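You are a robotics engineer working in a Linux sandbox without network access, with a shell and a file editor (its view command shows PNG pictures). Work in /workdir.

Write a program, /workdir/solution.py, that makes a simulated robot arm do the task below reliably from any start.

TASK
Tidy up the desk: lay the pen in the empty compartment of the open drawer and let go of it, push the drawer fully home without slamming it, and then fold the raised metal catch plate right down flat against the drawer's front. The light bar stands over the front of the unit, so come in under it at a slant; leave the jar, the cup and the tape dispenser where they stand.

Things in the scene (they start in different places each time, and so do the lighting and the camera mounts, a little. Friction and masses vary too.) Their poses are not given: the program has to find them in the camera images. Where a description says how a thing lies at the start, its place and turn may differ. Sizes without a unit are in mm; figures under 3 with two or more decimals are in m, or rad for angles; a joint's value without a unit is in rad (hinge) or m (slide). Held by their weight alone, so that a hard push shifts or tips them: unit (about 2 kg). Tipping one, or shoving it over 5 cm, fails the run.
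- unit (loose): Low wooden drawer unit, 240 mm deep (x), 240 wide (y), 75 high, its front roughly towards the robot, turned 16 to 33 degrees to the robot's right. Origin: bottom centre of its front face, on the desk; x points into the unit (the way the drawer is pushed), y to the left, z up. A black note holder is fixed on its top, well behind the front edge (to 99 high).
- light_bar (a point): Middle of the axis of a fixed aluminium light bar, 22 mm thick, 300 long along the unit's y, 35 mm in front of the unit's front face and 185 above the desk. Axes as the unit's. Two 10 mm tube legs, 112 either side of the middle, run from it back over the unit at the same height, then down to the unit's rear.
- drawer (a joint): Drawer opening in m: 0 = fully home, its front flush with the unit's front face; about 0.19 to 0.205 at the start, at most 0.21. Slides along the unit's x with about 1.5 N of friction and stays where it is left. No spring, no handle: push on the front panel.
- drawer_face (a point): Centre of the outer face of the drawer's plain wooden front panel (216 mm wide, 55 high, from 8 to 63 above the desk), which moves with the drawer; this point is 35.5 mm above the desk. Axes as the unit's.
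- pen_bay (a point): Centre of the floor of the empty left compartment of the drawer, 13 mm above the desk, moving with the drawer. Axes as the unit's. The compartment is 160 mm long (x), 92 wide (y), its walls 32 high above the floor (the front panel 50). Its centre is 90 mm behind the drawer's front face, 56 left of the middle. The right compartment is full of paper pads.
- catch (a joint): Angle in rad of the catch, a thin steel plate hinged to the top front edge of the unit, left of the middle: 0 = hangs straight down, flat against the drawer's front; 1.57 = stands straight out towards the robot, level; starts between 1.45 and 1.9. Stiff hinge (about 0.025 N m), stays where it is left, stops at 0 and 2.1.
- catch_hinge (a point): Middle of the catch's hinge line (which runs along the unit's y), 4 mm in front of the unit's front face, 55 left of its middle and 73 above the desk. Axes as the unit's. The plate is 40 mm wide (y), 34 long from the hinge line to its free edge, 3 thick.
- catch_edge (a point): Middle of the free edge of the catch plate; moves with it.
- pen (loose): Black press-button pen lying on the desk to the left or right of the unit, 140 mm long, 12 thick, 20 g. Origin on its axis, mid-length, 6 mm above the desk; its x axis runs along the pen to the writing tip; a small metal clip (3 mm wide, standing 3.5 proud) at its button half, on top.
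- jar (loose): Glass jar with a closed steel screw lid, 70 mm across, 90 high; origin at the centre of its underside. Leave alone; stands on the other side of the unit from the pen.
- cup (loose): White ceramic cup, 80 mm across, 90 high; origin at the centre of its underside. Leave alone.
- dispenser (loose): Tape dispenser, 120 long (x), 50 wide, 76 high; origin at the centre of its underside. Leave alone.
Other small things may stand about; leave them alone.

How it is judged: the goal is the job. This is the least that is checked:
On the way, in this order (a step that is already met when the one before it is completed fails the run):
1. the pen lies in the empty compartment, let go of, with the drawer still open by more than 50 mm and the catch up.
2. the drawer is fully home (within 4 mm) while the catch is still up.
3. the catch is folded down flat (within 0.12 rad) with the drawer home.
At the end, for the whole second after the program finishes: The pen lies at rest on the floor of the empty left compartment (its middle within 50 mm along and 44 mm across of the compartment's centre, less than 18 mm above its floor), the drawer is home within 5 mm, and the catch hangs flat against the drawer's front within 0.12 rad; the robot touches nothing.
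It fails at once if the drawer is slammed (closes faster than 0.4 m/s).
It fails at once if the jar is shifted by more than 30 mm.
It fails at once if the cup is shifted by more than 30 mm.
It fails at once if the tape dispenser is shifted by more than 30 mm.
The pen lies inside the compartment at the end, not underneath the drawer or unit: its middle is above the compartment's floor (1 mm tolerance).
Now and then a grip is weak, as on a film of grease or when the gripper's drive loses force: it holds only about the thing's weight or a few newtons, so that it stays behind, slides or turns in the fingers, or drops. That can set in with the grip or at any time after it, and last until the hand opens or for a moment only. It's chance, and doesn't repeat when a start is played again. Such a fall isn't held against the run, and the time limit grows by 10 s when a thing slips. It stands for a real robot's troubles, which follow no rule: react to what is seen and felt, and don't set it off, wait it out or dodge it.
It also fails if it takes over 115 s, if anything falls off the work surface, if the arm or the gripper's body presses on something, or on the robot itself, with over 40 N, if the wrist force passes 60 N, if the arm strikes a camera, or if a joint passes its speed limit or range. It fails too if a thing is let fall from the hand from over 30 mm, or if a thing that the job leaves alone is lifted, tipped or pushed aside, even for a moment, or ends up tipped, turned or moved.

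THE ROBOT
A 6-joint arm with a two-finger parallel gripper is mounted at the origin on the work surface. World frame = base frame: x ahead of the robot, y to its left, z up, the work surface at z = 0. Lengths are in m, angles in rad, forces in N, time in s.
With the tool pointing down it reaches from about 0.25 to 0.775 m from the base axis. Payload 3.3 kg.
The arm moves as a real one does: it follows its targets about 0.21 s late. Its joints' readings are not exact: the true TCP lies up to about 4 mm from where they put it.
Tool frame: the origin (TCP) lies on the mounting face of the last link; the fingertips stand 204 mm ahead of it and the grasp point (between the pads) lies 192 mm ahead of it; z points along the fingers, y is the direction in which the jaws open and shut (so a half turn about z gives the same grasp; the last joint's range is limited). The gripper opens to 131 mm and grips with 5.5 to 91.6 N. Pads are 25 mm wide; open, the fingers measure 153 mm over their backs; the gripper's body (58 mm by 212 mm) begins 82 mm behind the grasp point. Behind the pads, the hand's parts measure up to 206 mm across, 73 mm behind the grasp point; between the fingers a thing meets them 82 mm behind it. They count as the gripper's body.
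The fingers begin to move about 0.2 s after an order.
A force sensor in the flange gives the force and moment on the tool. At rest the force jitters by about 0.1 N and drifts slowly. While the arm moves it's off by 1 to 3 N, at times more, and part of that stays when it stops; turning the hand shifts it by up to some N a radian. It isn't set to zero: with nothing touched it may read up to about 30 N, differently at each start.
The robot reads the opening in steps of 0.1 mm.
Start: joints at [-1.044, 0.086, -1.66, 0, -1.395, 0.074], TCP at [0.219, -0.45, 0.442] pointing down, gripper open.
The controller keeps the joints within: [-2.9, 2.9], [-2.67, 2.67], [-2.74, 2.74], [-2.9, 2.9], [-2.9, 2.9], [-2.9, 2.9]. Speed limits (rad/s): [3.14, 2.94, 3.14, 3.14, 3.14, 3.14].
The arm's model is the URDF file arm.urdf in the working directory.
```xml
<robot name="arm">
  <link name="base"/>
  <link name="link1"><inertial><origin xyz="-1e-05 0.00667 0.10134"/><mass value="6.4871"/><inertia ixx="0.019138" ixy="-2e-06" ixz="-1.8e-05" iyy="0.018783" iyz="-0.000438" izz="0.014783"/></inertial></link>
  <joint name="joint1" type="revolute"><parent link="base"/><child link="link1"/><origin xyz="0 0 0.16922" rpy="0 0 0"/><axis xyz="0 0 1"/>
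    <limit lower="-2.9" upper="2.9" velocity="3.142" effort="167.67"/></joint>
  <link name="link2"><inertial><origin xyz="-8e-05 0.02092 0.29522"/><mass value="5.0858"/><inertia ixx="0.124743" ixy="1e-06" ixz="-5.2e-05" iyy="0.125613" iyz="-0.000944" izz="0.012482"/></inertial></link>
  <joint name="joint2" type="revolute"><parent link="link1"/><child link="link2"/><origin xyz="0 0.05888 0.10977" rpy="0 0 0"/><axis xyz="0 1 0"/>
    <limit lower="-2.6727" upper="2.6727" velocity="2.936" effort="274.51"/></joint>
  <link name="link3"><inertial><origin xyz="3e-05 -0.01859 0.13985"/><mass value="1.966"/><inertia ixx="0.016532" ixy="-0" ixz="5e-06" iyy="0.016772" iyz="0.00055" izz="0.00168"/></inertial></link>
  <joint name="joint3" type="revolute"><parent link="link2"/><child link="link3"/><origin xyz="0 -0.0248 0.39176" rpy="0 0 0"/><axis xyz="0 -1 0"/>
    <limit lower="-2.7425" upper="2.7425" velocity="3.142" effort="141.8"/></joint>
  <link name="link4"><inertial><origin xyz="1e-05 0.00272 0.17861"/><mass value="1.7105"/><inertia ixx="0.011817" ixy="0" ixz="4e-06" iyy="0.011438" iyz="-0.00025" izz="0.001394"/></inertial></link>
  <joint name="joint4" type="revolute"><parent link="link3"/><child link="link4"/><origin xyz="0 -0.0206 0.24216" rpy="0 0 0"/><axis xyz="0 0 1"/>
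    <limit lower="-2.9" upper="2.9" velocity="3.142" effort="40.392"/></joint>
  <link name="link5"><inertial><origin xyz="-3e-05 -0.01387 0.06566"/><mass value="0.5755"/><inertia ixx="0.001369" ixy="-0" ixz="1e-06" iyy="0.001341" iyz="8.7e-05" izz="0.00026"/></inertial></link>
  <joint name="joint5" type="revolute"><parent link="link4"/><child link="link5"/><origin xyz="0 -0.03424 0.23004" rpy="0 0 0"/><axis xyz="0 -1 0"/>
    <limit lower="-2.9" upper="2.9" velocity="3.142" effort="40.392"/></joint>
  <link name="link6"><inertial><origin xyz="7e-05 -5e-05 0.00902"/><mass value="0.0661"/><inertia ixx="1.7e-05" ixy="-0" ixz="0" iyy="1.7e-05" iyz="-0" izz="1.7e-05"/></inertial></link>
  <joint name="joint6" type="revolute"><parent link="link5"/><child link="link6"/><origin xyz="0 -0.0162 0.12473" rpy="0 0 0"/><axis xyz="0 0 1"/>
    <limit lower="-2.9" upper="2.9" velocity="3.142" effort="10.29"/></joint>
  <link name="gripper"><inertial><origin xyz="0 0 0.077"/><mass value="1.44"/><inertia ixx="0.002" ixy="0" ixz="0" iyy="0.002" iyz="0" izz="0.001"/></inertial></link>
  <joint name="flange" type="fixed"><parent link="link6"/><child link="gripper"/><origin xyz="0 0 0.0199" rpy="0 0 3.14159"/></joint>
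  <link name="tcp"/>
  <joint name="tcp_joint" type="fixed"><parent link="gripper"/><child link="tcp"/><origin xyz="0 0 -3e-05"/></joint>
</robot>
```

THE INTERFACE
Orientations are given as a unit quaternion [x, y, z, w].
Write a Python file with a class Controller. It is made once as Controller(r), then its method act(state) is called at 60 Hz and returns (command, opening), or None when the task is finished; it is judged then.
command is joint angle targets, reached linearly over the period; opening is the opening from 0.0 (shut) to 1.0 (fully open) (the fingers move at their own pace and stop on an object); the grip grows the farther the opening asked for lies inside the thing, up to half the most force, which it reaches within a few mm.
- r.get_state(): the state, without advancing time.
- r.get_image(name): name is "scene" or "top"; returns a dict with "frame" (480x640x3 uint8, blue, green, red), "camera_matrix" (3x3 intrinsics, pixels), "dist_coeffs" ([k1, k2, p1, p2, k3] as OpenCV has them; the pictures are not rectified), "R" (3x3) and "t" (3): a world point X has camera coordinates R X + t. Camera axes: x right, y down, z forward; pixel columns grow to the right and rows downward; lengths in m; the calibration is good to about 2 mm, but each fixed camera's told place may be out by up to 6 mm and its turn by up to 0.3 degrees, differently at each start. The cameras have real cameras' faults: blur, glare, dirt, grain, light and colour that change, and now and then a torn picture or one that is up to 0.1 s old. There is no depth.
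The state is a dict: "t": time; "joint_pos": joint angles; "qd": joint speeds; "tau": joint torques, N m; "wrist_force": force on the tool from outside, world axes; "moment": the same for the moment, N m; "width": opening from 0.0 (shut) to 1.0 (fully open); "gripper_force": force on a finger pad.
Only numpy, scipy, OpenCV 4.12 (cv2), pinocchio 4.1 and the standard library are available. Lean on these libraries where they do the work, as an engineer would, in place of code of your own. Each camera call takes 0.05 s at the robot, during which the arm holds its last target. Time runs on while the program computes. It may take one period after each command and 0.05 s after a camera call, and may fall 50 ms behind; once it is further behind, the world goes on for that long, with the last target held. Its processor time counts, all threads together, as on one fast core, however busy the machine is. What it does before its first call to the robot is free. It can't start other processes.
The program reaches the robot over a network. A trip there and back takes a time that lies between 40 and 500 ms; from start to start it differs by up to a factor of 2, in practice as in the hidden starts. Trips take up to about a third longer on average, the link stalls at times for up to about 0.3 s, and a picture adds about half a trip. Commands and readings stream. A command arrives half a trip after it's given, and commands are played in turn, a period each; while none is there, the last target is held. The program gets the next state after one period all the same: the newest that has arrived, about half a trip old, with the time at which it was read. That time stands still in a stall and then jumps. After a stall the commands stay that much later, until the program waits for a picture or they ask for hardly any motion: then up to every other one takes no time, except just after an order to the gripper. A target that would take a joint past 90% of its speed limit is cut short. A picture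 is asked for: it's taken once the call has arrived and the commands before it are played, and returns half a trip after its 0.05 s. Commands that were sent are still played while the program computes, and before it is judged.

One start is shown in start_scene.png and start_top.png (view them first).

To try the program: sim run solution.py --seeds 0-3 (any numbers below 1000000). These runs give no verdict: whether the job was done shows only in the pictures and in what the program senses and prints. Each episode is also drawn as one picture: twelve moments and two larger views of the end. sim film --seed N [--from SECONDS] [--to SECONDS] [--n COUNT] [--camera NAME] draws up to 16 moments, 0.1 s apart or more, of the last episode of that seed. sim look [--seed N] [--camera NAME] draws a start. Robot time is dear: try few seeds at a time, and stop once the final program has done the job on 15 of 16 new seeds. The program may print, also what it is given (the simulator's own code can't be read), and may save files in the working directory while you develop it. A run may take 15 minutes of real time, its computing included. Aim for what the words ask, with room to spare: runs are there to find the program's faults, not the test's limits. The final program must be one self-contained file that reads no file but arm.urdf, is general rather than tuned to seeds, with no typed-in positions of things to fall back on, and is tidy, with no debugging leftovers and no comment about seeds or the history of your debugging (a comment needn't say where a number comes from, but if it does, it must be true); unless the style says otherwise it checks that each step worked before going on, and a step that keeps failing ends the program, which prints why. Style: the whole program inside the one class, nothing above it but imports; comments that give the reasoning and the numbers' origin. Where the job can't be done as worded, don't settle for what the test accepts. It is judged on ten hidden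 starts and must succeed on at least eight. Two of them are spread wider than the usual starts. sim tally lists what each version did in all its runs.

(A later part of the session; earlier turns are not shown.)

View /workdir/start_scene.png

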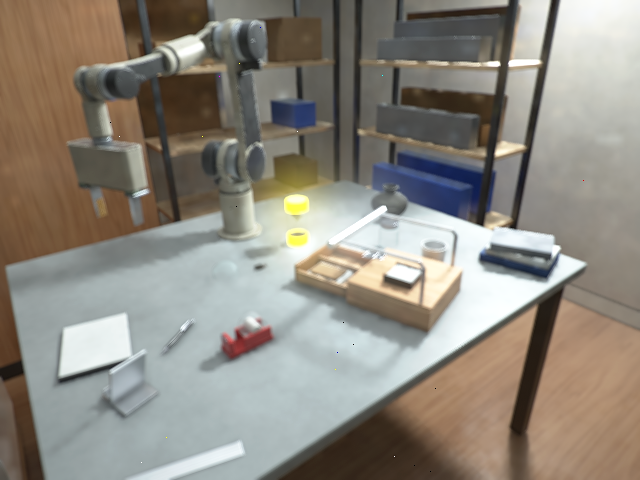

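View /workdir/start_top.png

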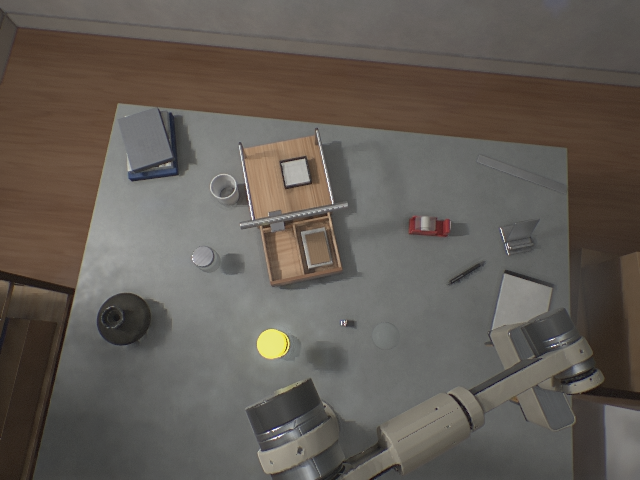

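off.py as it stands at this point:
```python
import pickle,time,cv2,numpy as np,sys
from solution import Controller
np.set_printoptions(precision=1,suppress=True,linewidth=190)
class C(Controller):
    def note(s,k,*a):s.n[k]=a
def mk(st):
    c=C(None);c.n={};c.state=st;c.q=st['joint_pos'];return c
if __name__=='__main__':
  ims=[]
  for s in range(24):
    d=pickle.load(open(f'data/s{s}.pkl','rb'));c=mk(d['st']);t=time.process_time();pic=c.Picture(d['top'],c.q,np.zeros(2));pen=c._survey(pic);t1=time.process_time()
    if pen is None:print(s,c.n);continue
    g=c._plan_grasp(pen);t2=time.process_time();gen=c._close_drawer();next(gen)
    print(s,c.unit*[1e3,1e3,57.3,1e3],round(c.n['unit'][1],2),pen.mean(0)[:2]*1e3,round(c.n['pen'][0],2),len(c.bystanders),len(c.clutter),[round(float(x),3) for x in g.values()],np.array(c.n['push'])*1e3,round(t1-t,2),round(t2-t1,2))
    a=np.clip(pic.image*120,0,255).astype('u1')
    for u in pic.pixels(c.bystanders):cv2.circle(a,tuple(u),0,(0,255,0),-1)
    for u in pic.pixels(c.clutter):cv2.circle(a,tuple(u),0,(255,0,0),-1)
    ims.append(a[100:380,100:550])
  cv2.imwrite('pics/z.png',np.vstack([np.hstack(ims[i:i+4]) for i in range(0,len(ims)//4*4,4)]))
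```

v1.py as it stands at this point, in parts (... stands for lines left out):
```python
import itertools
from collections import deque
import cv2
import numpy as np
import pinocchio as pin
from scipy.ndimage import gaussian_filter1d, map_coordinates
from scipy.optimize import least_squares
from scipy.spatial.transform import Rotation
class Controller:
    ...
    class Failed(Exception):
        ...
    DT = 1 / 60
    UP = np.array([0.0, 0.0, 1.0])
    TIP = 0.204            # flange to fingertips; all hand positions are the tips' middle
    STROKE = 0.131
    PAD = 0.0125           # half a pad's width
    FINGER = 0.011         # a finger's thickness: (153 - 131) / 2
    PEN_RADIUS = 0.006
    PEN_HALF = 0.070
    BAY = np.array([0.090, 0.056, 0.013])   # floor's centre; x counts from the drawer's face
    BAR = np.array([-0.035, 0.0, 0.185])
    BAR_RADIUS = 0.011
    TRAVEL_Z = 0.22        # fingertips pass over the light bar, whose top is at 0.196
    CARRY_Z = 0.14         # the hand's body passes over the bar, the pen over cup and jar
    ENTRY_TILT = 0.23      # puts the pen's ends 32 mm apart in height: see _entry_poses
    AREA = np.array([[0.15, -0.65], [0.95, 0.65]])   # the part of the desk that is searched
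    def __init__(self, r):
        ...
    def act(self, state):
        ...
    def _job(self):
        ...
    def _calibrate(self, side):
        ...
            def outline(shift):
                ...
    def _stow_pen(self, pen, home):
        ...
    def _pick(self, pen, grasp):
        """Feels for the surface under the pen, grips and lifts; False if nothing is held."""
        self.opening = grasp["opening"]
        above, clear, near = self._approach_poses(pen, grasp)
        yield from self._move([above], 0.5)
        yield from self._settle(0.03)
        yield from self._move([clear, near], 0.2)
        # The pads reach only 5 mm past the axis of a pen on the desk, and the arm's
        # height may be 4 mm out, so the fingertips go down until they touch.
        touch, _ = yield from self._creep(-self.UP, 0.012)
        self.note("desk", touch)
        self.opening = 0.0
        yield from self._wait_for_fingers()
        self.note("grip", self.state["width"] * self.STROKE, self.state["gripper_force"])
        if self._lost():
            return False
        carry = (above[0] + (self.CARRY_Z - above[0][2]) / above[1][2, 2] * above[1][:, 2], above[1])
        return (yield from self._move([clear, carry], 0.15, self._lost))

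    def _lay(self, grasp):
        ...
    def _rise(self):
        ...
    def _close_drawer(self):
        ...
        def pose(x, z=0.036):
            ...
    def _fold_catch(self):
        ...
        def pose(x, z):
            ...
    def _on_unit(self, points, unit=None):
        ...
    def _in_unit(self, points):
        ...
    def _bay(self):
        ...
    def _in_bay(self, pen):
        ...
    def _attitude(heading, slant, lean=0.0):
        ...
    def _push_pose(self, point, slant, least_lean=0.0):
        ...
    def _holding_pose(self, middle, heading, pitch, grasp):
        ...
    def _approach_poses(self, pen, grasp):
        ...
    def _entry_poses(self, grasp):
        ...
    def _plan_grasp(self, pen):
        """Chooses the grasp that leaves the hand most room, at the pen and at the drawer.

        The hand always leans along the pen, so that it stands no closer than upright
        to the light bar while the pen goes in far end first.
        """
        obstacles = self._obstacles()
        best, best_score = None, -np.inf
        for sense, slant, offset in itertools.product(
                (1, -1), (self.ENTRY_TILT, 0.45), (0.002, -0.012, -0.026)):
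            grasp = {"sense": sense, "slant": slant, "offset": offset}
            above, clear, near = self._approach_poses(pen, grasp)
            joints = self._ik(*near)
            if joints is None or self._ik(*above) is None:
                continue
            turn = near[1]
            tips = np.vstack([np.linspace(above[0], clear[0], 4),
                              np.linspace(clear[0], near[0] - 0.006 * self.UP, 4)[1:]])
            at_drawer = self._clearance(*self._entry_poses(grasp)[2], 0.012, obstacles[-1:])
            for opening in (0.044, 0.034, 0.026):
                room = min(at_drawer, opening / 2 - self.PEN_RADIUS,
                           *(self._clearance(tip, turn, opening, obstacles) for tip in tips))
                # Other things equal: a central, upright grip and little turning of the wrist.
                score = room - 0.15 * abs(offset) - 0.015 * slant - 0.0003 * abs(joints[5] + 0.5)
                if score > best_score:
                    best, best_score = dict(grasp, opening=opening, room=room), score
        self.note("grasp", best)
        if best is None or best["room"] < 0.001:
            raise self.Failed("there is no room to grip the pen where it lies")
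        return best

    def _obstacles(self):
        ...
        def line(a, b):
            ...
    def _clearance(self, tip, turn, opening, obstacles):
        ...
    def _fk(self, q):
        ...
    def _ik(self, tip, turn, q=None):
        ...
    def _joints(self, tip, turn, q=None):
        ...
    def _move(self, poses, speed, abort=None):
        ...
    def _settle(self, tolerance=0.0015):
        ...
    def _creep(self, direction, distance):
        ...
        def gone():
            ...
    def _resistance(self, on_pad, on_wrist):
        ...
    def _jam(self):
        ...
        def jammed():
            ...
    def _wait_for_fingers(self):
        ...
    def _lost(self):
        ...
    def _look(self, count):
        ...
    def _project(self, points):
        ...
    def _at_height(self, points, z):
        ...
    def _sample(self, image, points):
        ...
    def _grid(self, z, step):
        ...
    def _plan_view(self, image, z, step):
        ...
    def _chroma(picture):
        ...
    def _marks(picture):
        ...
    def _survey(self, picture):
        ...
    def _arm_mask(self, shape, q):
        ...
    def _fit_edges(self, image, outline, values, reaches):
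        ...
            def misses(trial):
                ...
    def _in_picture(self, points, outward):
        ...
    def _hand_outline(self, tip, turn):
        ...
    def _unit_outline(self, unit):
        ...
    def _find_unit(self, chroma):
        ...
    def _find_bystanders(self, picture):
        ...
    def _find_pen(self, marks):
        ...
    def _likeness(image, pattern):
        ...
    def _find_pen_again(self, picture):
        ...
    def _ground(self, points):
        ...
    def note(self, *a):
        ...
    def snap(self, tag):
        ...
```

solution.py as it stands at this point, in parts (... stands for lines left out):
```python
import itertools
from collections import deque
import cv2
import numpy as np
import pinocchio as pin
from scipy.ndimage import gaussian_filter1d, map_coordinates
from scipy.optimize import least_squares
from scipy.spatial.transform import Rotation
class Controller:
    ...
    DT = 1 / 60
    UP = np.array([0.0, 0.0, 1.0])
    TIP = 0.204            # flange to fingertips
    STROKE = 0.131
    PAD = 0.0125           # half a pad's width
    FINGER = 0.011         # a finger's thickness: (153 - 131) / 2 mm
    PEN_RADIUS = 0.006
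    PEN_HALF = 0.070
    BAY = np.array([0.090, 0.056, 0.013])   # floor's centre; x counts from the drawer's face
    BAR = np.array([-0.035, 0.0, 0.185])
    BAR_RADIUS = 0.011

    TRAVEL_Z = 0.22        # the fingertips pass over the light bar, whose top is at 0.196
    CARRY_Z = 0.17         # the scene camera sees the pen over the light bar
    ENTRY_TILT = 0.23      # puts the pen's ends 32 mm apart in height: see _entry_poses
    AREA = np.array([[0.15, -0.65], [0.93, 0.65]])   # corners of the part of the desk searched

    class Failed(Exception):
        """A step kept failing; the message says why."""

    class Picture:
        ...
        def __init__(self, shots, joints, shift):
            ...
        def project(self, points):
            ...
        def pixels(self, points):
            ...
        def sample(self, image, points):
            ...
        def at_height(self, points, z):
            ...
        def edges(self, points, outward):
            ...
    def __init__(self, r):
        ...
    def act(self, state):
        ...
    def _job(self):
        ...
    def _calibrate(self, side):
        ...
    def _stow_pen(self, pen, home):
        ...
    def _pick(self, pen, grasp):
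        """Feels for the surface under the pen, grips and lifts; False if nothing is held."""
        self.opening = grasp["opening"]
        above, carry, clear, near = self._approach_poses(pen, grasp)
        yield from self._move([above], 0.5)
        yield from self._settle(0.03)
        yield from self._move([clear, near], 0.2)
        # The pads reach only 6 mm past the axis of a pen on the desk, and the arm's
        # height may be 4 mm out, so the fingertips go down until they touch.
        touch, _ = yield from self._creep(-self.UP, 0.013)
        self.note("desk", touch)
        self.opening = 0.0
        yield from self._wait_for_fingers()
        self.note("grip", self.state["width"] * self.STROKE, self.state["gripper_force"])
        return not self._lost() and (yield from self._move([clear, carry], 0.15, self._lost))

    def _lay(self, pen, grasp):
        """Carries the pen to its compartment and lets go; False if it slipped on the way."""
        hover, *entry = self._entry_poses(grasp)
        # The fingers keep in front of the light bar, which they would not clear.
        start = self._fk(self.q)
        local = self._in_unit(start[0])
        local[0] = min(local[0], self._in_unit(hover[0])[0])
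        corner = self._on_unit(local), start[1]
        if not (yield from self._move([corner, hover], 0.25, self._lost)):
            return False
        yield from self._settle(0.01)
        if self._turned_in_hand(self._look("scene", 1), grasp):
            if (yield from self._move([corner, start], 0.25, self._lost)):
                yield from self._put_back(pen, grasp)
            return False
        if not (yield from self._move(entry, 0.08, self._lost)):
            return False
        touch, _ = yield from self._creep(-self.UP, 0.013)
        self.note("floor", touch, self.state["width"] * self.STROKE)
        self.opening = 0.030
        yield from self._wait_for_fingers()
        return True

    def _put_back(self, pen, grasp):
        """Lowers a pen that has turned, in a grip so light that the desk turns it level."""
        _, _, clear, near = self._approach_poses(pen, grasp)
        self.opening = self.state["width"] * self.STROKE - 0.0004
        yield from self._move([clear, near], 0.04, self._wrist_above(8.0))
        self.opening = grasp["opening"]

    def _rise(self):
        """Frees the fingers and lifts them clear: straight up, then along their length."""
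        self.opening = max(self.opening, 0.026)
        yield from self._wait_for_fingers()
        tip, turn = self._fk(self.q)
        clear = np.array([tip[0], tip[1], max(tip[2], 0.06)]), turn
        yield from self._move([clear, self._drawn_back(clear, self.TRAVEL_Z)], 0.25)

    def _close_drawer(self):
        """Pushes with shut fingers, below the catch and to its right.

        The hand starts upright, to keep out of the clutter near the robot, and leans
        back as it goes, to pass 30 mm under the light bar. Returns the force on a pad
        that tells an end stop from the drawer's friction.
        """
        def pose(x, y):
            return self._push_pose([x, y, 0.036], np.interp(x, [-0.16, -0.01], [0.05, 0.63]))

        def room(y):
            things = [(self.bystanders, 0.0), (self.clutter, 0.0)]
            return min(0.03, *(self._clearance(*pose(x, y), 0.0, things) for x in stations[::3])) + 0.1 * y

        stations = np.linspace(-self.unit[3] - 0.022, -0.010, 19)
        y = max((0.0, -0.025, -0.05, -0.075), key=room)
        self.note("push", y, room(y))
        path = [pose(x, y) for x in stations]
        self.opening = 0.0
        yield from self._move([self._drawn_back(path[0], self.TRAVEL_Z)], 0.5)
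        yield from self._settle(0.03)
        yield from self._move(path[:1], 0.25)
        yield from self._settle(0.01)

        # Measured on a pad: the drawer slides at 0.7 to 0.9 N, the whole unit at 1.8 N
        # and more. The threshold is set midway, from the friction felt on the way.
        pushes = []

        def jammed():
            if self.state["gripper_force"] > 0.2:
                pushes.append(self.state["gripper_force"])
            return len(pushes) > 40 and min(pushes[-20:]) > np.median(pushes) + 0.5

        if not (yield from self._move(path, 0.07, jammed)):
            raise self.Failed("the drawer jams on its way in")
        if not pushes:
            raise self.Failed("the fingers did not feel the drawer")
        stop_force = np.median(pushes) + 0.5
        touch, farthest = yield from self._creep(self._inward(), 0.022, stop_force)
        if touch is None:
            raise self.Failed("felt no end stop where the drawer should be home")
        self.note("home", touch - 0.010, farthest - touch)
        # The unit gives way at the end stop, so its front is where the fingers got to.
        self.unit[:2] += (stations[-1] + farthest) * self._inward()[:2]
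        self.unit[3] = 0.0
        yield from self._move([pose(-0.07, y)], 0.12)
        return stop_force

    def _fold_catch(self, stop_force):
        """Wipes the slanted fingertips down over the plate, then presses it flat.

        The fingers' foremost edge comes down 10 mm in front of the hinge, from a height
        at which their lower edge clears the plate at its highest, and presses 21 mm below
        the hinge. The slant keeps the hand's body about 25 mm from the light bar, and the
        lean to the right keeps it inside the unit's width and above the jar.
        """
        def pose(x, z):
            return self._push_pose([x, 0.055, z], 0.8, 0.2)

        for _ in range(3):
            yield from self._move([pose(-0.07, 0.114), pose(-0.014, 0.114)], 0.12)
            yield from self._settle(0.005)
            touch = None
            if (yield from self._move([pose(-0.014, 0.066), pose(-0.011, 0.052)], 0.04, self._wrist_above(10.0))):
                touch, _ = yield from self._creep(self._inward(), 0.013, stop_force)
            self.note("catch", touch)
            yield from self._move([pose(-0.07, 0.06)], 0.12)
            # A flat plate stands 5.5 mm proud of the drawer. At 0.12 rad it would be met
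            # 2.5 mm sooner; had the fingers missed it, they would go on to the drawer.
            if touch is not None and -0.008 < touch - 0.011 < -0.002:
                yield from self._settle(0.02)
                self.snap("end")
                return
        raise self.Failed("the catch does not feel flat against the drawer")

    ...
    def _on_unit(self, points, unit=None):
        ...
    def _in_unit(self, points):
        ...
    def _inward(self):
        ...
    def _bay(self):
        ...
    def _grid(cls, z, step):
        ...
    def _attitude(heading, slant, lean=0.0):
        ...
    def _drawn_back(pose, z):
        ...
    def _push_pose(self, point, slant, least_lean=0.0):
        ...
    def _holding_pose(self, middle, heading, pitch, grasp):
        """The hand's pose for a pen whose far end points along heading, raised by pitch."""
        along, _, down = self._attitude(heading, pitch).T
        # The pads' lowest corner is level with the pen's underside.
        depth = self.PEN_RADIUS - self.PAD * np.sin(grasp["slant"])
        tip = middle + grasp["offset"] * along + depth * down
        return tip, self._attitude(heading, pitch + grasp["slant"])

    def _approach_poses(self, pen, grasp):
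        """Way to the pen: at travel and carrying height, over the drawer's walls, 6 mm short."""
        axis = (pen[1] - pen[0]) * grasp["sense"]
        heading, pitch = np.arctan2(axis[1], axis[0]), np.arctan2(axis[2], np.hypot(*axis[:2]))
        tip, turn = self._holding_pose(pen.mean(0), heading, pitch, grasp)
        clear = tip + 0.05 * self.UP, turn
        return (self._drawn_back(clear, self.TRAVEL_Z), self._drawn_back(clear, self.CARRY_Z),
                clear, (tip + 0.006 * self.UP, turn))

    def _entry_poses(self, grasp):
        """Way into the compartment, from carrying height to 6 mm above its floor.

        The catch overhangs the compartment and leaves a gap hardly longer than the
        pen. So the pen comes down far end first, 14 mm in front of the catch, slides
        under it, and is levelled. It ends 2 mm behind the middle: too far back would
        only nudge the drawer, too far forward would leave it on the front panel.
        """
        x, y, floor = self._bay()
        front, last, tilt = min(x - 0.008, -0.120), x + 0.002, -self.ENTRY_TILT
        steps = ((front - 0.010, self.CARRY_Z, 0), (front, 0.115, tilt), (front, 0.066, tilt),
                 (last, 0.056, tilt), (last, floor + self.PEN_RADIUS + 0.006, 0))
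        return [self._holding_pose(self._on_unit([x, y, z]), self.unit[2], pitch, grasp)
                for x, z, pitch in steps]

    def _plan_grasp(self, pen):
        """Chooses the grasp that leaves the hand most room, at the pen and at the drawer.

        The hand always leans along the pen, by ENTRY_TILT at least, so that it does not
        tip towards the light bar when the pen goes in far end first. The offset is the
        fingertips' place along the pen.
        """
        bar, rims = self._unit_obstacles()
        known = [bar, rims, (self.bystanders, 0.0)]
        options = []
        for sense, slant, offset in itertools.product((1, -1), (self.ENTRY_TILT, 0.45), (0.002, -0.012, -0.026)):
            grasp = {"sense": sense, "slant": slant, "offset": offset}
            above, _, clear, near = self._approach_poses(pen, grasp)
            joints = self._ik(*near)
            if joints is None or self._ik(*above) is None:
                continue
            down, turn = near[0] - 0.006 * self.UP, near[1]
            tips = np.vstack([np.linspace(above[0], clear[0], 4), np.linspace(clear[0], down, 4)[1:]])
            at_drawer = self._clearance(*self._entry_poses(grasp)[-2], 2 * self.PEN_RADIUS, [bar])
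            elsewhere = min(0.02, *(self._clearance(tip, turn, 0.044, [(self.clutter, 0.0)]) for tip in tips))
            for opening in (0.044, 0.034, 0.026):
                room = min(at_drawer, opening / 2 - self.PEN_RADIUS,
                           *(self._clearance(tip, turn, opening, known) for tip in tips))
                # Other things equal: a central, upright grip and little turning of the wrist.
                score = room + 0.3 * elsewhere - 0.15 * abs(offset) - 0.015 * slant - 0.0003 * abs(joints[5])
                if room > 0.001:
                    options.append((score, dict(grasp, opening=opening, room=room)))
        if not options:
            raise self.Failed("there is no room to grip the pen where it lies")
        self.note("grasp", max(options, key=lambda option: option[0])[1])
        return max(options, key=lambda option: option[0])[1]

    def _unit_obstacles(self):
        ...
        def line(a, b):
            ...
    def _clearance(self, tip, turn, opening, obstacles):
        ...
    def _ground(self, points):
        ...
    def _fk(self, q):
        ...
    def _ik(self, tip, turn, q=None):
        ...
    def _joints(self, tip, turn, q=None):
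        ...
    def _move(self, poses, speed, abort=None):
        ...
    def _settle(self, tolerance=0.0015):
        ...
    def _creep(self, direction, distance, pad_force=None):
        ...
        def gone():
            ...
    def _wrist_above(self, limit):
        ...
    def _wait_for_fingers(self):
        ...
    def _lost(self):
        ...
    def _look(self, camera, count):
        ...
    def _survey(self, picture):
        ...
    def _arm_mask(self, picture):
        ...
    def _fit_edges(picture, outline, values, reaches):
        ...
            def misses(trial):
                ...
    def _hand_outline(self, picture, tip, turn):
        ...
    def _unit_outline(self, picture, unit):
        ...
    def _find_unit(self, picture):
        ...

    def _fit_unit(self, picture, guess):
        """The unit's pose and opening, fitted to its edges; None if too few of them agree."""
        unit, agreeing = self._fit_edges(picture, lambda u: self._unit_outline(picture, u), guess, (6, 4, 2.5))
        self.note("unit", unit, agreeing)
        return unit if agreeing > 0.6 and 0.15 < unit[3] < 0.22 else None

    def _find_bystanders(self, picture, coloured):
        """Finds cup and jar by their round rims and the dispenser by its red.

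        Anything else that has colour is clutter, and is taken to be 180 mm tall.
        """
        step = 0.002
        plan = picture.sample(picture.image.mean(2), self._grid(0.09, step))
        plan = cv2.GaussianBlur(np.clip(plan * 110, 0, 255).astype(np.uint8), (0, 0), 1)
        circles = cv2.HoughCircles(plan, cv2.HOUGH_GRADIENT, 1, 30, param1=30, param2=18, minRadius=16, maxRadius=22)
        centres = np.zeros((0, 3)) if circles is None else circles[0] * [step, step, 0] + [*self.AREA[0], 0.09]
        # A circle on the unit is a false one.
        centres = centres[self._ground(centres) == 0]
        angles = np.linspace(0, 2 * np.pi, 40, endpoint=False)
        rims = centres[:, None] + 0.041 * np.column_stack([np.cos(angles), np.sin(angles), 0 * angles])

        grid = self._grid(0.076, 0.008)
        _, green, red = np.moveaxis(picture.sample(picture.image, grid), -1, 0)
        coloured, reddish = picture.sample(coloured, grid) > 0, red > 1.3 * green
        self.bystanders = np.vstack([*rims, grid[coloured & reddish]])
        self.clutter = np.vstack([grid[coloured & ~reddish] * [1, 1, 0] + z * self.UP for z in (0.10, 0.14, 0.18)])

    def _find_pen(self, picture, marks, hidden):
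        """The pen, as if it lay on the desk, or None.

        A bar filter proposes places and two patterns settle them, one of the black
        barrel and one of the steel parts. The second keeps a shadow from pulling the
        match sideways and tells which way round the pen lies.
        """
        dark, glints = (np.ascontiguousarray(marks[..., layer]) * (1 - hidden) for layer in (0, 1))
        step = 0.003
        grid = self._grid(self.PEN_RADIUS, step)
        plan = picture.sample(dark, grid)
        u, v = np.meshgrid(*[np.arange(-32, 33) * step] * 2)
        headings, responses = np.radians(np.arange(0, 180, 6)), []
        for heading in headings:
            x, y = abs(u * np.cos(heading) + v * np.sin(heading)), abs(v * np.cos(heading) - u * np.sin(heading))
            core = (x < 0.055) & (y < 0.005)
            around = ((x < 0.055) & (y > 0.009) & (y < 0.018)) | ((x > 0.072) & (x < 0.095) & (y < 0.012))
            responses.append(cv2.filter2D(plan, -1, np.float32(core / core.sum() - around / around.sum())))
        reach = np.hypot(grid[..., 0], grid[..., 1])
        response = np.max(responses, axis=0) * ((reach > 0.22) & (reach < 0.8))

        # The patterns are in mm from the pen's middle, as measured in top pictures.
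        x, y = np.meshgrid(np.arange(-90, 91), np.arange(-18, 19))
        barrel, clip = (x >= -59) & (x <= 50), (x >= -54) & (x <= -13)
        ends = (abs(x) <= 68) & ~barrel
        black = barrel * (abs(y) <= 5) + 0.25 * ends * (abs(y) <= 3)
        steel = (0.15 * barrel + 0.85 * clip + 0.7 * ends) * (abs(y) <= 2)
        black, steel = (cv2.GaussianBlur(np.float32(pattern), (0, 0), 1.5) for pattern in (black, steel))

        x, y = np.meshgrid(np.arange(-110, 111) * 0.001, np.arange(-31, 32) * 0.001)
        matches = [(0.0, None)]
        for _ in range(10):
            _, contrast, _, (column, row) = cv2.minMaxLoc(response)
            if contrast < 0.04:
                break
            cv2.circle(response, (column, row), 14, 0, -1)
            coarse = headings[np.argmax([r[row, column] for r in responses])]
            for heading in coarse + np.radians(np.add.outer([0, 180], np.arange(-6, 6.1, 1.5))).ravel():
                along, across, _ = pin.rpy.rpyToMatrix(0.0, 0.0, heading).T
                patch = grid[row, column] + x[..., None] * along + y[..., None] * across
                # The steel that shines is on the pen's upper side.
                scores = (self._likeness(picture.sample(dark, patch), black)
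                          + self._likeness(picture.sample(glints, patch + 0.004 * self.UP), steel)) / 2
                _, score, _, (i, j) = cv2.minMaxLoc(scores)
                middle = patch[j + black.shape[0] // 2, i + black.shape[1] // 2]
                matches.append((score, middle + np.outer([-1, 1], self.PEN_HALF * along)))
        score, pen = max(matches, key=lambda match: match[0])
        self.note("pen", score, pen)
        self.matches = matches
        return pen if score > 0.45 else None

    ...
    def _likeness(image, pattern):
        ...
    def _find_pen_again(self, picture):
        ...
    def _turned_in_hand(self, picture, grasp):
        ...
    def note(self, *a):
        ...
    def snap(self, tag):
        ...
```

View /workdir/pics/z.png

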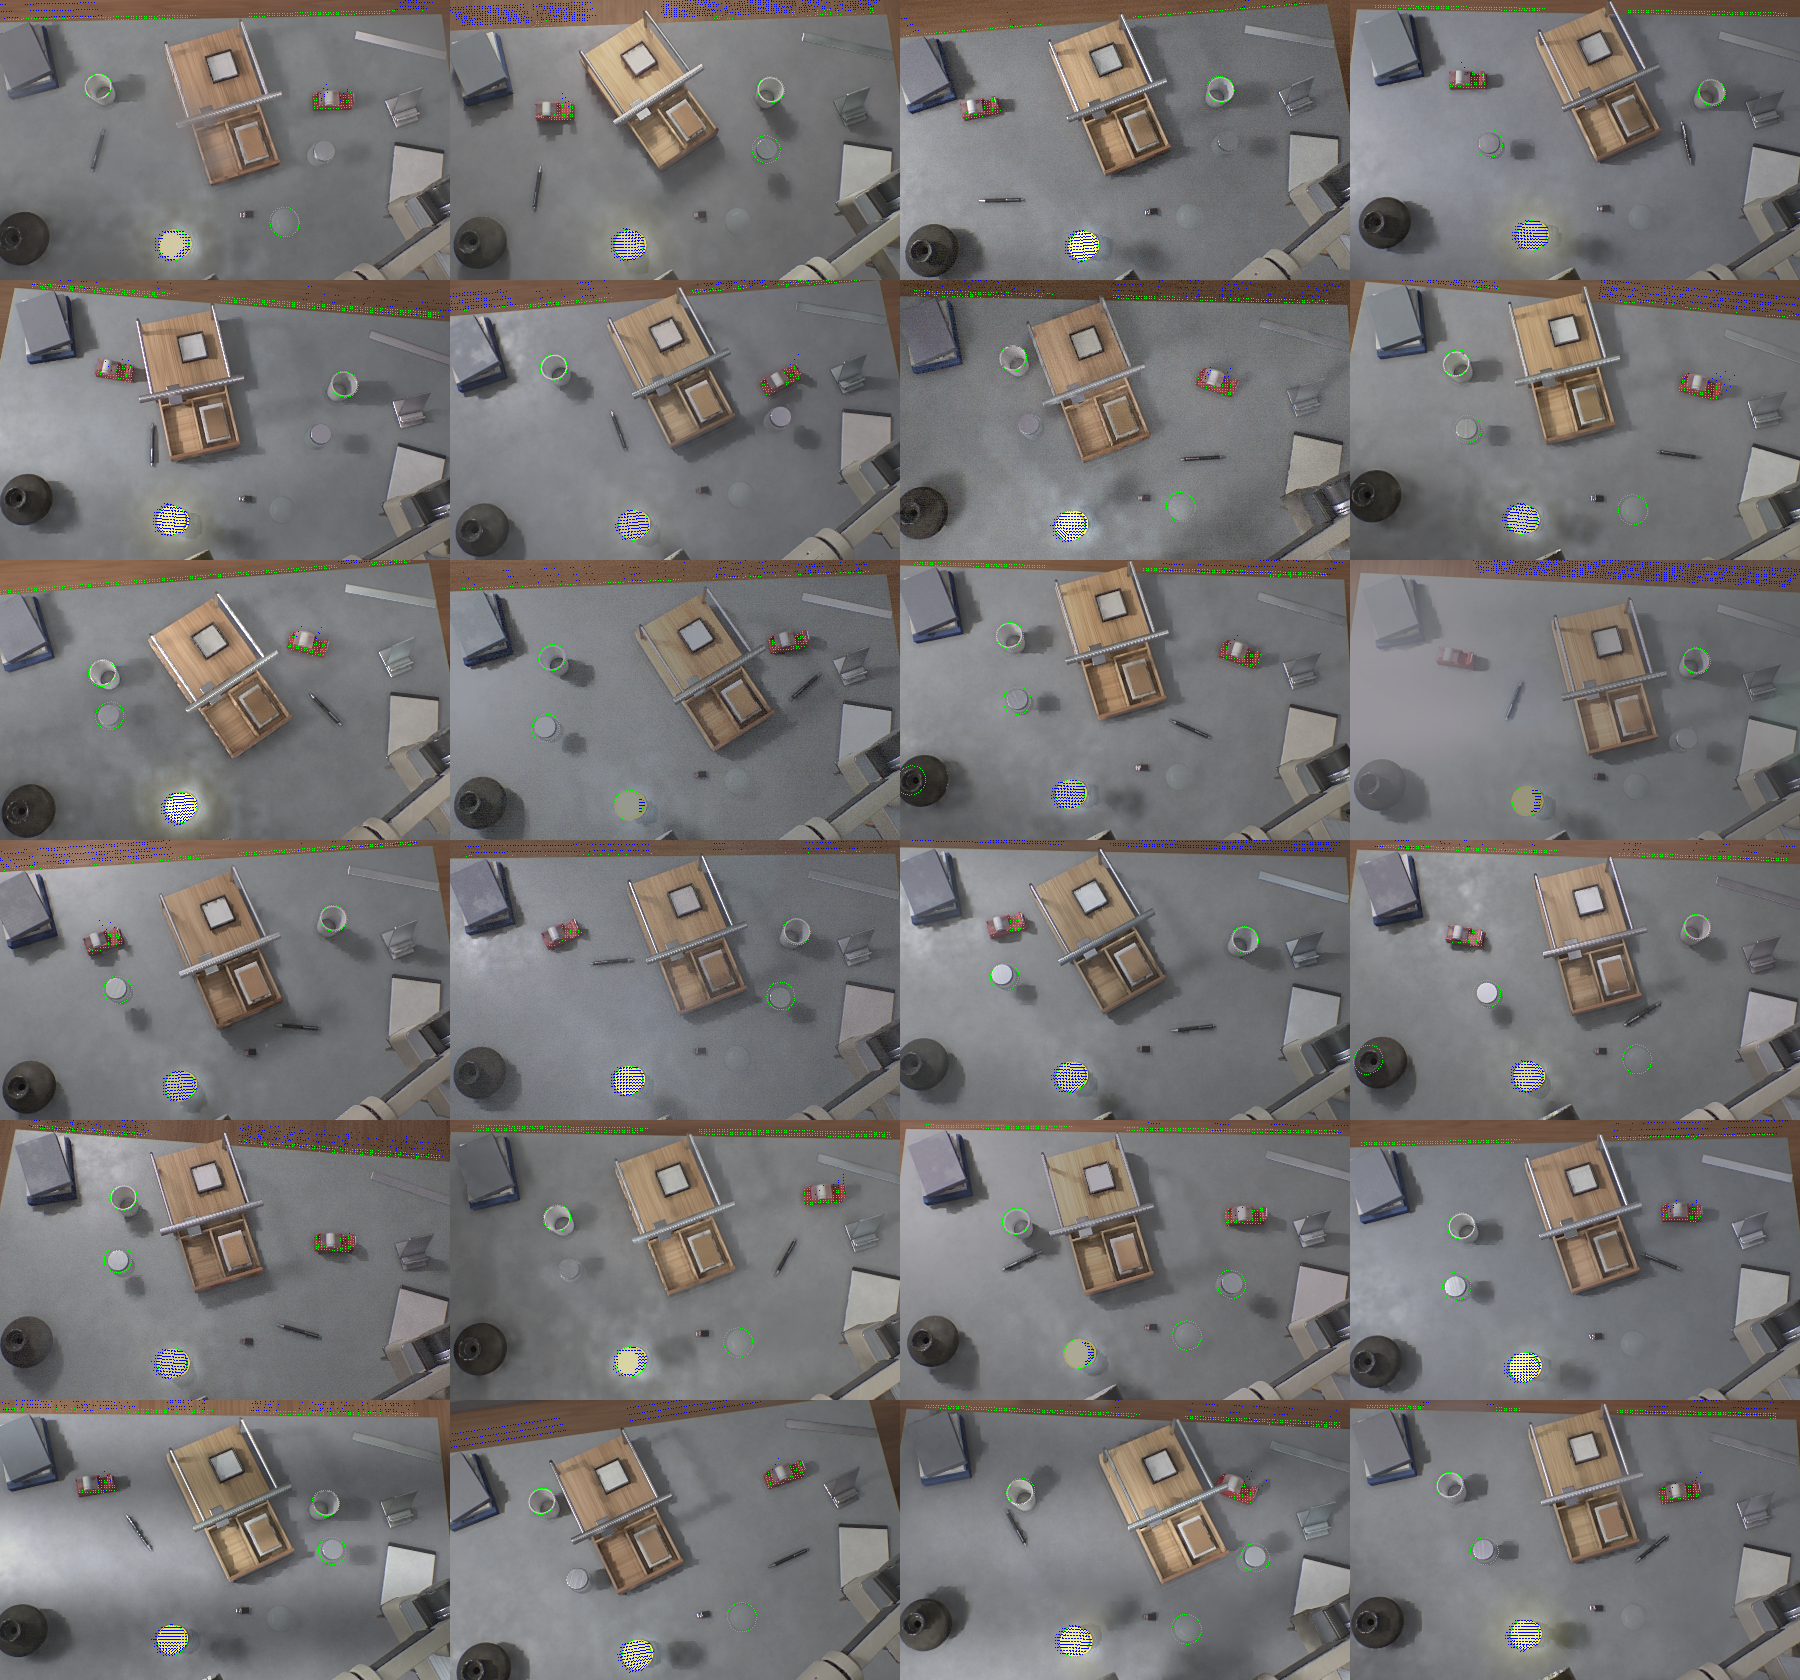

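```bash
cd /workdir; python3 - <<'E'
s=open('solution.py').read()
a=s.index('    def _find_bystanders');b=s.index('    def _find_pen(')
s=s[:a]+'''    def _find_bystanders(self, picture, coloured):
        """Finds cup and jar by their round rims, 90 mm up, and the dispenser by its colour.

        A round thing that has colour is neither cup nor jar. Its height is unknown, so it
        is kept clear of up to 180 mm.
        """
        step = 0.002
        plan = picture.sample(picture.image.mean(2), self._grid(0.09, step))
        plan = cv2.GaussianBlur(np.clip(plan * 110, 0, 255).astype(np.uint8), (0, 0), 1)
        circles = cv2.HoughCircles(plan, cv2.HOUGH_GRADIENT, 1, 30, param1=30, param2=18, minRadius=16, maxRadius=22)
        centres = np.zeros((0, 3)) if circles is None else circles[0] * [step, step, 0] + [*self.AREA[0], 0.09]
        angles = np.linspace(0, 2 * np.pi, 40, endpoint=False)
        rim = 0.041 * np.column_stack([np.cos(angles), np.sin(angles), 0 * angles])
        grid = self._grid(0.076, 0.008)
        bystanders, clutter = [grid[picture.sample(coloured, grid) > 0]], [np.zeros((0, 3))]
        # A circle on the unit is a false one.
        for centre in centres[self._ground(centres) == 0]:
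            bystanders.append(centre + rim)
            if picture.sample(picture.warmth, (centre + 0.6 * rim)[None]).mean() > 0.06:
                clutter += [centre + rim + rise * self.UP for rise in (0.03, 0.06, 0.09)]
        self.bystanders, self.clutter = np.vstack(bystanders), np.vstack(clutter)

'''+s[b:]
open('solution.py','w').write(s)
E
OMP_NUM_THREADS=1 python3 off.py | awk '{print $1, $(NF-11),$(NF-10),$(NF-9)}' | tr '\n' ';'; echo
cat > dry.py <<'E'
import sys,numpy as np
from off import *
from multiprocessing import Pool
q0=np.array([-1.044,0.086,-1.66,0,-1.395,0.074])
an=np.linspace(0,6.28,40);ring=np.c_[np.cos(an),np.sin(an),0*an]
HG=np.vstack([[.228,.125,z]+.043*ring for z in np.arange(.05,.18,.025)])
class D(C):
    def _settle(s,*a):yield
    def _wait_for_fingers(s):yield
    def _lost(s):return False
    def _look(s,*a):return None
    def _turned_in_hand(s,*a):return False
    def _find_pen_again(s,p):return s._on_unit(s._bay()+[[-.07,0,.006],[.07,0,.006]])
    def _creep(s,d,dist,f=None):
        yield;p,R=s._fk(s.q);k=.006 if dist<.02 else .01;s.q=s._joints(p+k*d,R,s.q);yield;return k,k
def one(i):
    r=np.random.default_rng(i);c=D(None);c.n={};c.q=q0.copy();c.state=dict(t=0,gripper_force=.8,width=.1);c.forces.append(np.zeros(3))
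    c.unit=np.array([r.uniform(.55,.70),r.uniform(-.16,.16),np.radians(r.uniform(12,37)),r.uniform(.185,.21)]);u0=c.unit.copy()
    while 1:
        m=np.array([r.uniform(.31,.64),r.choice([-1,1])*r.uniform(.13,.47),.006]);h=r.uniform(0,6.28);pen=m+np.outer([-.07,.07],[np.cos(h),np.sin(h),0])
        L=c._in_unit(np.linspace(*pen,20))
        if np.all(np.hypot(np.maximum(abs(L[:,1])-.115,0),np.maximum(-c.unit[3]-L[:,0],0))>.028) and abs(L[10,1])>.12:break
    c.bystanders=HG[40:80];c.clutter=HG;side=np.sign(m[1])
    def job():
        home=c._fk(c.q);c.ph='cal';c.opening=.044;yield from c._move([(np.array([.44,side*.22,.22]),c._attitude(-side*.5,.95))],.5)
        c.ph='pen';yield from c._stow_pen(pen,home);c.ph='dr';f=yield from c._close_drawer();c.ph='ca';yield from c._fold_catch(f)
    Q=[];cl={}
    try:
        bar,rims=c._unit_obstacles()
        for k,_ in enumerate(job()):
            Q.append(c.q)
            if k%4==0:
                p,R=c._fk(c.q)
                for n,o in(('bar',bar),('hg',(HG,0))):cl[c.ph+n]=min(cl.get(c.ph+n,1),c._clearance(p,R,c.opening,[o]))
    except c.Failed as e:return i,str(e),u0,m,c._in_unit(m),np.degrees(h-u0[2])%180
    Q=np.array(Q);return i,None,u0,m,cl,Q.min(0),Q.max(0),len(Q)/60,c.n['push'][0]
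if __name__=='__main__':
    res=Pool(4).map(one,range(300));ok=[r for r in res if r[1] is None]
    for r in res:
        if r[1]:print(r[0],r[1],r[2]*[1e3,1e3,57.3,1e3],r[3]*1e3,r[4]*1e3,r[5])
    np.set_printoptions(precision=2);print(np.min([r[5] for r in ok],0),np.max([r[6] for r in ok],0),max(r[7] for r in ok))
    for k in ok[0][4]:
        w=sorted(ok,key=lambda r:r[4][k])[:4];print(k,'median %.0f'%(np.median([r[4][k] for r in ok])*1e3),[(r[0],round(r[4][k]*1e3),(r[2]*[1e3,1e3,57.3,1e3]).round().tolist(),(r[3][:2]*1e3).round().tolist()) for r in w])
E
OMP_NUM_THREADS=1 python3 dry.py
```

```text
0 501 120 [1.0,;1 683 120 [1.0,;2 362 120 [1.0,;3 529 120 [-1.0,;4 689 120 [1.0,;5 529 120 [1.0,;6 615 120 [1.0,;7 628 120 [1.0,;8 613 120 [1.0,;9 364 0 [1.0,;10 627 120 [-1.0,;11 429 120 [1.0,;12 572 120 [-1.0,;13 366 120 [-1.0,;14 542 120 [-1.0,;15 641 120 [-1.0,;16 642 120 [-1.0,;17 664 120 [-1.0,;18 546 120 [1.0,;19 516 120 [-1.0,;20 570 120 [-1.0,;21 406 120 [-1.0,;22 640 120 [1.0,;23 524 120 [1.0,;
192 the arm cannot reach [0.5 0.2 0.2] [648.9  33.8  12.2 187.4] [628.  220.9   6. ] [ 19.2 187.2   6. ] 37.203583264406575
[-1.08 -0.75 -2.46 -1.03 -1.83 -2.79] [ 1.33  1.   -0.56  1.63 -0.29  2.7 ] 27.9
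calbar median 152 [(188, 25, [564.0, 70.0, 33.0, 200.0], [549.0, 362.0]), (230, 27, [551.0, 5.0, 35.0, 210.0], [442.0, 466.0]), (94, 40, [586.0, 92.0, 30.0, 186.0], [419.0, 322.0]), (102, 40, [574.0, 28.0, 33.0, 192.0], [536.0, 433.0])]
calhg median 90 [(0, 90, [646.0, -74.0, 13.0, 185.0], [578.0, 336.0]), (1, 90, [627.0, 144.0, 16.0, 209.0], [413.0, 411.0]), (2, 90, [589.0, -64.0, 32.0, 187.0], [508.0, 194.0]), (3, 90, [563.0, -84.0, 32.0, 200.0], [540.0, 131.0])]
penbar median 31 [(235, 7, [625.0, -138.0, 14.0, 188.0], [605.0, -414.0]), (3, 8, [563.0, -84.0, 32.0, 200.0], [540.0, 131.0]), (231, 15, [632.0, 119.0, 16.0, 195.0], [492.0, 344.0]), (21, 16, [667.0, 34.0, 30.0, 187.0], [518.0, 274.0])]
penhg median 91 [(195, -5, [555.0, -133.0, 32.0, 193.0], [311.0, 369.0]), (190, -5, [630.0, -133.0, 37.0, 201.0], [556.0, 468.0]), (285, -5, [556.0, -83.0, 36.0, 186.0], [503.0, 378.0]), (142, -5, [553.0, -126.0, 28.0, 209.0], [425.0, 285.0])]
drbar median 32 [(28, 32, [678.0, 123.0, 31.0, 186.0], [327.0, 428.0]), (213, 32, [648.0, 66.0, 22.0, 195.0], [441.0, -418.0]), (210, 32, [658.0, 59.0, 22.0, 200.0], [315.0, -270.0]), (296, 32, [650.0, -1.0, 19.0, 188.0], [450.0, 392.0])]
drhg median 131 [(126, 6, [551.0, 141.0, 14.0, 209.0], [351.0, -408.0]), (242, 29, [563.0, 119.0, 22.0, 188.0], [542.0, -255.0]), (150, 36, [551.0, 138.0, 32.0, 193.0], [536.0, -410.0]), (155, 37, [597.0, 106.0, 21.0, 201.0], [567.0, -188.0])]
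cabar median 11 [(251, 10, [633.0, 124.0, 17.0, 194.0], [460.0, -262.0]), (58, 10, [596.0, 122.0, 18.0, 190.0], [484.0, -445.0]), (19, 10, [613.0, 136.0, 19.0, 187.0], [412.0, -396.0]), (287, 10, [678.0, 68.0, 12.0, 203.0], [571.0, -272.0])]
cahg median 140 [(150, 6, [551.0, 138.0, 32.0, 193.0], [536.0, -410.0]), (34, 9, [551.0, 119.0, 18.0, 201.0], [470.0, -429.0]), (53, 12, [552.0, 70.0, 20.0, 208.0], [345.0, -409.0]), (242, 12, [563.0, 119.0, 22.0, 188.0], [542.0, -255.0])]
```

```bash
cd /workdir; python3 - <<'E'
s=open('solution.py').read()
def rep(a,b):
    global s
    assert s.count(a)==1,a
    s=s.replace(a,b)
rep('''    CARRY_Z = 0.17         # the scene camera sees the pen over the light bar
''','')
rep("# the fingertips pass over the light bar, whose top is at 0.196","# fingertips and pen pass over the light bar, whose top is at 0.196")
rep("above, carry, clear, near = self._approach_poses(pen, grasp)","above, clear, near = self._approach_poses(pen, grasp)")
rep("self._move([clear, carry], 0.15, self._lost))","self._move(self._lift_poses(pen, grasp), 0.2, self._lost))")
a=s.index("        # The fingers keep in front of the light bar");b=s.index("        touch, _ = yield from self._creep(-self.UP, 0.013)\n        self.note(\"floor\"")
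s=s[:a]+'''        if not (yield from self._move([hover], 0.3, self._lost)):
            return False
        yield from self._settle(0.01)
        if self._turned_in_hand(self._look("scene", 1), grasp):
            yield from self._put_back(pen, grasp)
            return False
        if not ((yield from self._move(entry[:2], 0.15, self._lost))
                and (yield from self._move(entry[2:], 0.07, self._lost))):
            return False
'''+s[b:]
a=s.index("    def _put_back");b=s.index("    def _rise")
s=s[:a]+'''    def _put_back(self, pen, grasp):
        """Returns a pen that has turned, in a grip so light that the desk turns it level."""
        clear, *higher = self._lift_poses(pen, grasp)
        if (yield from self._move(higher[::-1], 0.25, self._lost)):
            yield from self._settle(0.01)
            self.opening = self.state["width"] * self.STROKE - 0.0004
            near = self._approach_poses(pen, grasp)[-1]
            yield from self._move([clear, near], 0.04, self._wrist_above(8.0))
            self.opening = grasp["opening"]

'''+s[b:]
a=s.index("    def _approach_poses");b=s.index("    def _entry_poses")
s=s[:a]+'''    def _approach_poses(self, pen, grasp):
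        """Way to the pen: at travel height, over the drawer's walls, and 6 mm short of it."""
        axis = (pen[1] - pen[0]) * grasp["sense"]
        heading, pitch = np.arctan2(axis[1], axis[0]), np.arctan2(axis[2], np.hypot(*axis[:2]))
        tip, turn = self._holding_pose(pen.mean(0), heading, pitch, grasp)
        clear = tip + 0.05 * self.UP, turn
        return self._drawn_back(clear, self.TRAVEL_Z), clear, (tip + 0.006 * self.UP, turn)

    def _lift_poses(self, pen, grasp):
        """Way up with the pen, which first steps out if it is under or near the light bar."""
        _, clear, (start, turn) = self._approach_poses(pen, grasp)
        low = self._drawn_back(clear, max(0.13, clear[0][2]))[0]
        x, y, _ = self._in_unit(np.linspace(*pen, 15) + low - start).T
        # How far each point must go forwards or sideways to clear the bar by 20 mm.
        forwards, sideways = x + 0.066, 0.170 - abs(y)
        under, step = (forwards > 0) & (sideways > 0), np.zeros(3)
        if under.any():
            step = min([-forwards[under].max(), 0, 0], [0, np.copysign(sideways[under].max(), y.mean()), 0],
                       key=np.linalg.norm)
        out = self._on_unit(self._in_unit(low) + step)
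        return [clear, (low, turn), (out, turn), (np.array([*out[:2], self.TRAVEL_Z]), turn)]

'''+s[b:]
rep('''        steps = ((front - 0.010, self.CARRY_Z, 0), (front, 0.115, tilt), (front, 0.066, tilt),
                 (last, 0.056, tilt), (last, floor + self.PEN_RADIUS + 0.006, 0))''','''        steps = ((front - 0.015, self.TRAVEL_Z, 0), (front - 0.012, 0.160, tilt), (front, 0.115, tilt),
                 (front, 0.066, tilt), (last, 0.056, tilt), (last, floor + self.PEN_RADIUS + 0.006, 0))''')
rep("from carrying height to","from travel height to")
rep("above, _, clear, near = self._approach_poses","above, clear, near = self._approach_poses")
rep("[x, 0.055, z], 0.8, 0.2)","[x, 0.055, z], 0.92, 0.2)")
rep("[pose(-0.07, 0.114), pose(-0.014, 0.114)]","[pose(-0.055, 0.114), pose(-0.014, 0.114)]")
rep("[pose(-0.07, 0.06)]","[pose(-0.045, 0.065)]")
rep("pose(-0.07, y)","pose(-0.055, y)")
rep("about 25 mm from the light bar","about 20 mm from the light bar")
rep(".mean() > 0.06:",".mean() > 0.04:")
open('solution.py','w').write(s)
E
OMP_NUM_THREADS=1 python3 off.py | awk '{print $1, $(NF-11),$(NF-10)}' | tr '\n' ';'; echo; OMP_NUM_THREADS=1 python3 dry.py
```

```text
0 501 120;1 683 120;2 362 120;3 529 120;4 689 120;5 529 120;6 615 120;7 628 120;8 613 120;9 364 0;10 627 120;11 429 120;12 572 120;13 366 120;14 542 120;15 641 120;16 642 120;17 664 120;18 546 120;19 516 120;20 570 120;21 406 120;22 640 120;23 524 120;
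[-1.08 -0.58 -2.46 -1.03 -1.9  -2.79] [ 1.21  1.   -0.47  1.93 -0.29  2.76] 26.916666666666668
calbar median 152 [(188, 25, [564.0, 70.0, 33.0, 200.0], [549.0, 362.0]), (230, 27, [551.0, 5.0, 35.0, 210.0], [442.0, 466.0]), (94, 40, [586.0, 92.0, 30.0, 186.0], [419.0, 322.0]), (102, 40, [574.0, 28.0, 33.0, 192.0], [536.0, 433.0])]
calhg median 90 [(0, 90, [646.0, -74.0, 13.0, 185.0], [578.0, 336.0]), (1, 90, [627.0, 144.0, 16.0, 209.0], [413.0, 411.0]), (2, 90, [589.0, -64.0, 32.0, 187.0], [508.0, 194.0]), (3, 90, [563.0, -84.0, 32.0, 200.0], [540.0, 131.0])]
penbar median 29 [(235, 7, [625.0, -138.0, 14.0, 188.0], [605.0, -414.0]), (3, 8, [563.0, -84.0, 32.0, 200.0], [540.0, 131.0]), (231, 15, [632.0, 119.0, 16.0, 195.0], [492.0, 344.0]), (21, 16, [667.0, 34.0, 30.0, 187.0], [518.0, 274.0])]
penhg median 91 [(147, 5, [698.0, 90.0, 28.0, 199.0], [351.0, 130.0]), (204, 11, [630.0, 100.0, 27.0, 191.0], [313.0, 150.0]), (44, 19, [568.0, -77.0, 22.0, 209.0], [364.0, 185.0]), (196, 19, [682.0, -27.0, 30.0, 208.0], [347.0, 156.0])]
drbar median 32 [(125, 32, [678.0, -2.0, 22.0, 189.0], [343.0, -397.0]), (213, 32, [648.0, 66.0, 22.0, 195.0], [441.0, -418.0]), (28, 32, [678.0, 123.0, 31.0, 186.0], [327.0, 428.0]), (210, 32, [658.0, 59.0, 22.0, 200.0], [315.0, -270.0])]
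drhg median 132 [(126, 6, [551.0, 141.0, 14.0, 209.0], [351.0, -408.0]), (242, 29, [563.0, 119.0, 22.0, 188.0], [542.0, -255.0]), (150, 36, [551.0, 138.0, 32.0, 193.0], [536.0, -410.0]), (155, 37, [597.0, 106.0, 21.0, 201.0], [567.0, -188.0])]
cabar median 20 [(198, 18, [670.0, 103.0, 14.0, 199.0], [569.0, 286.0]), (59, 18, [638.0, 104.0, 15.0, 194.0], [371.0, -132.0]), (281, 18, [617.0, 130.0, 18.0, 197.0], [428.0, 419.0]), (286, 18, [614.0, 87.0, 14.0, 192.0], [338.0, -146.0])]
cahg median 144 [(34, 12, [551.0, 119.0, 18.0, 201.0], [470.0, -429.0]), (150, 13, [551.0, 138.0, 32.0, 193.0], [536.0, -410.0]), (53, 18, [552.0, 70.0, 20.0, 208.0], [345.0, -409.0]), (279, 20, [558.0, 113.0, 15.0, 189.0], [372.0, -275.0])]
```

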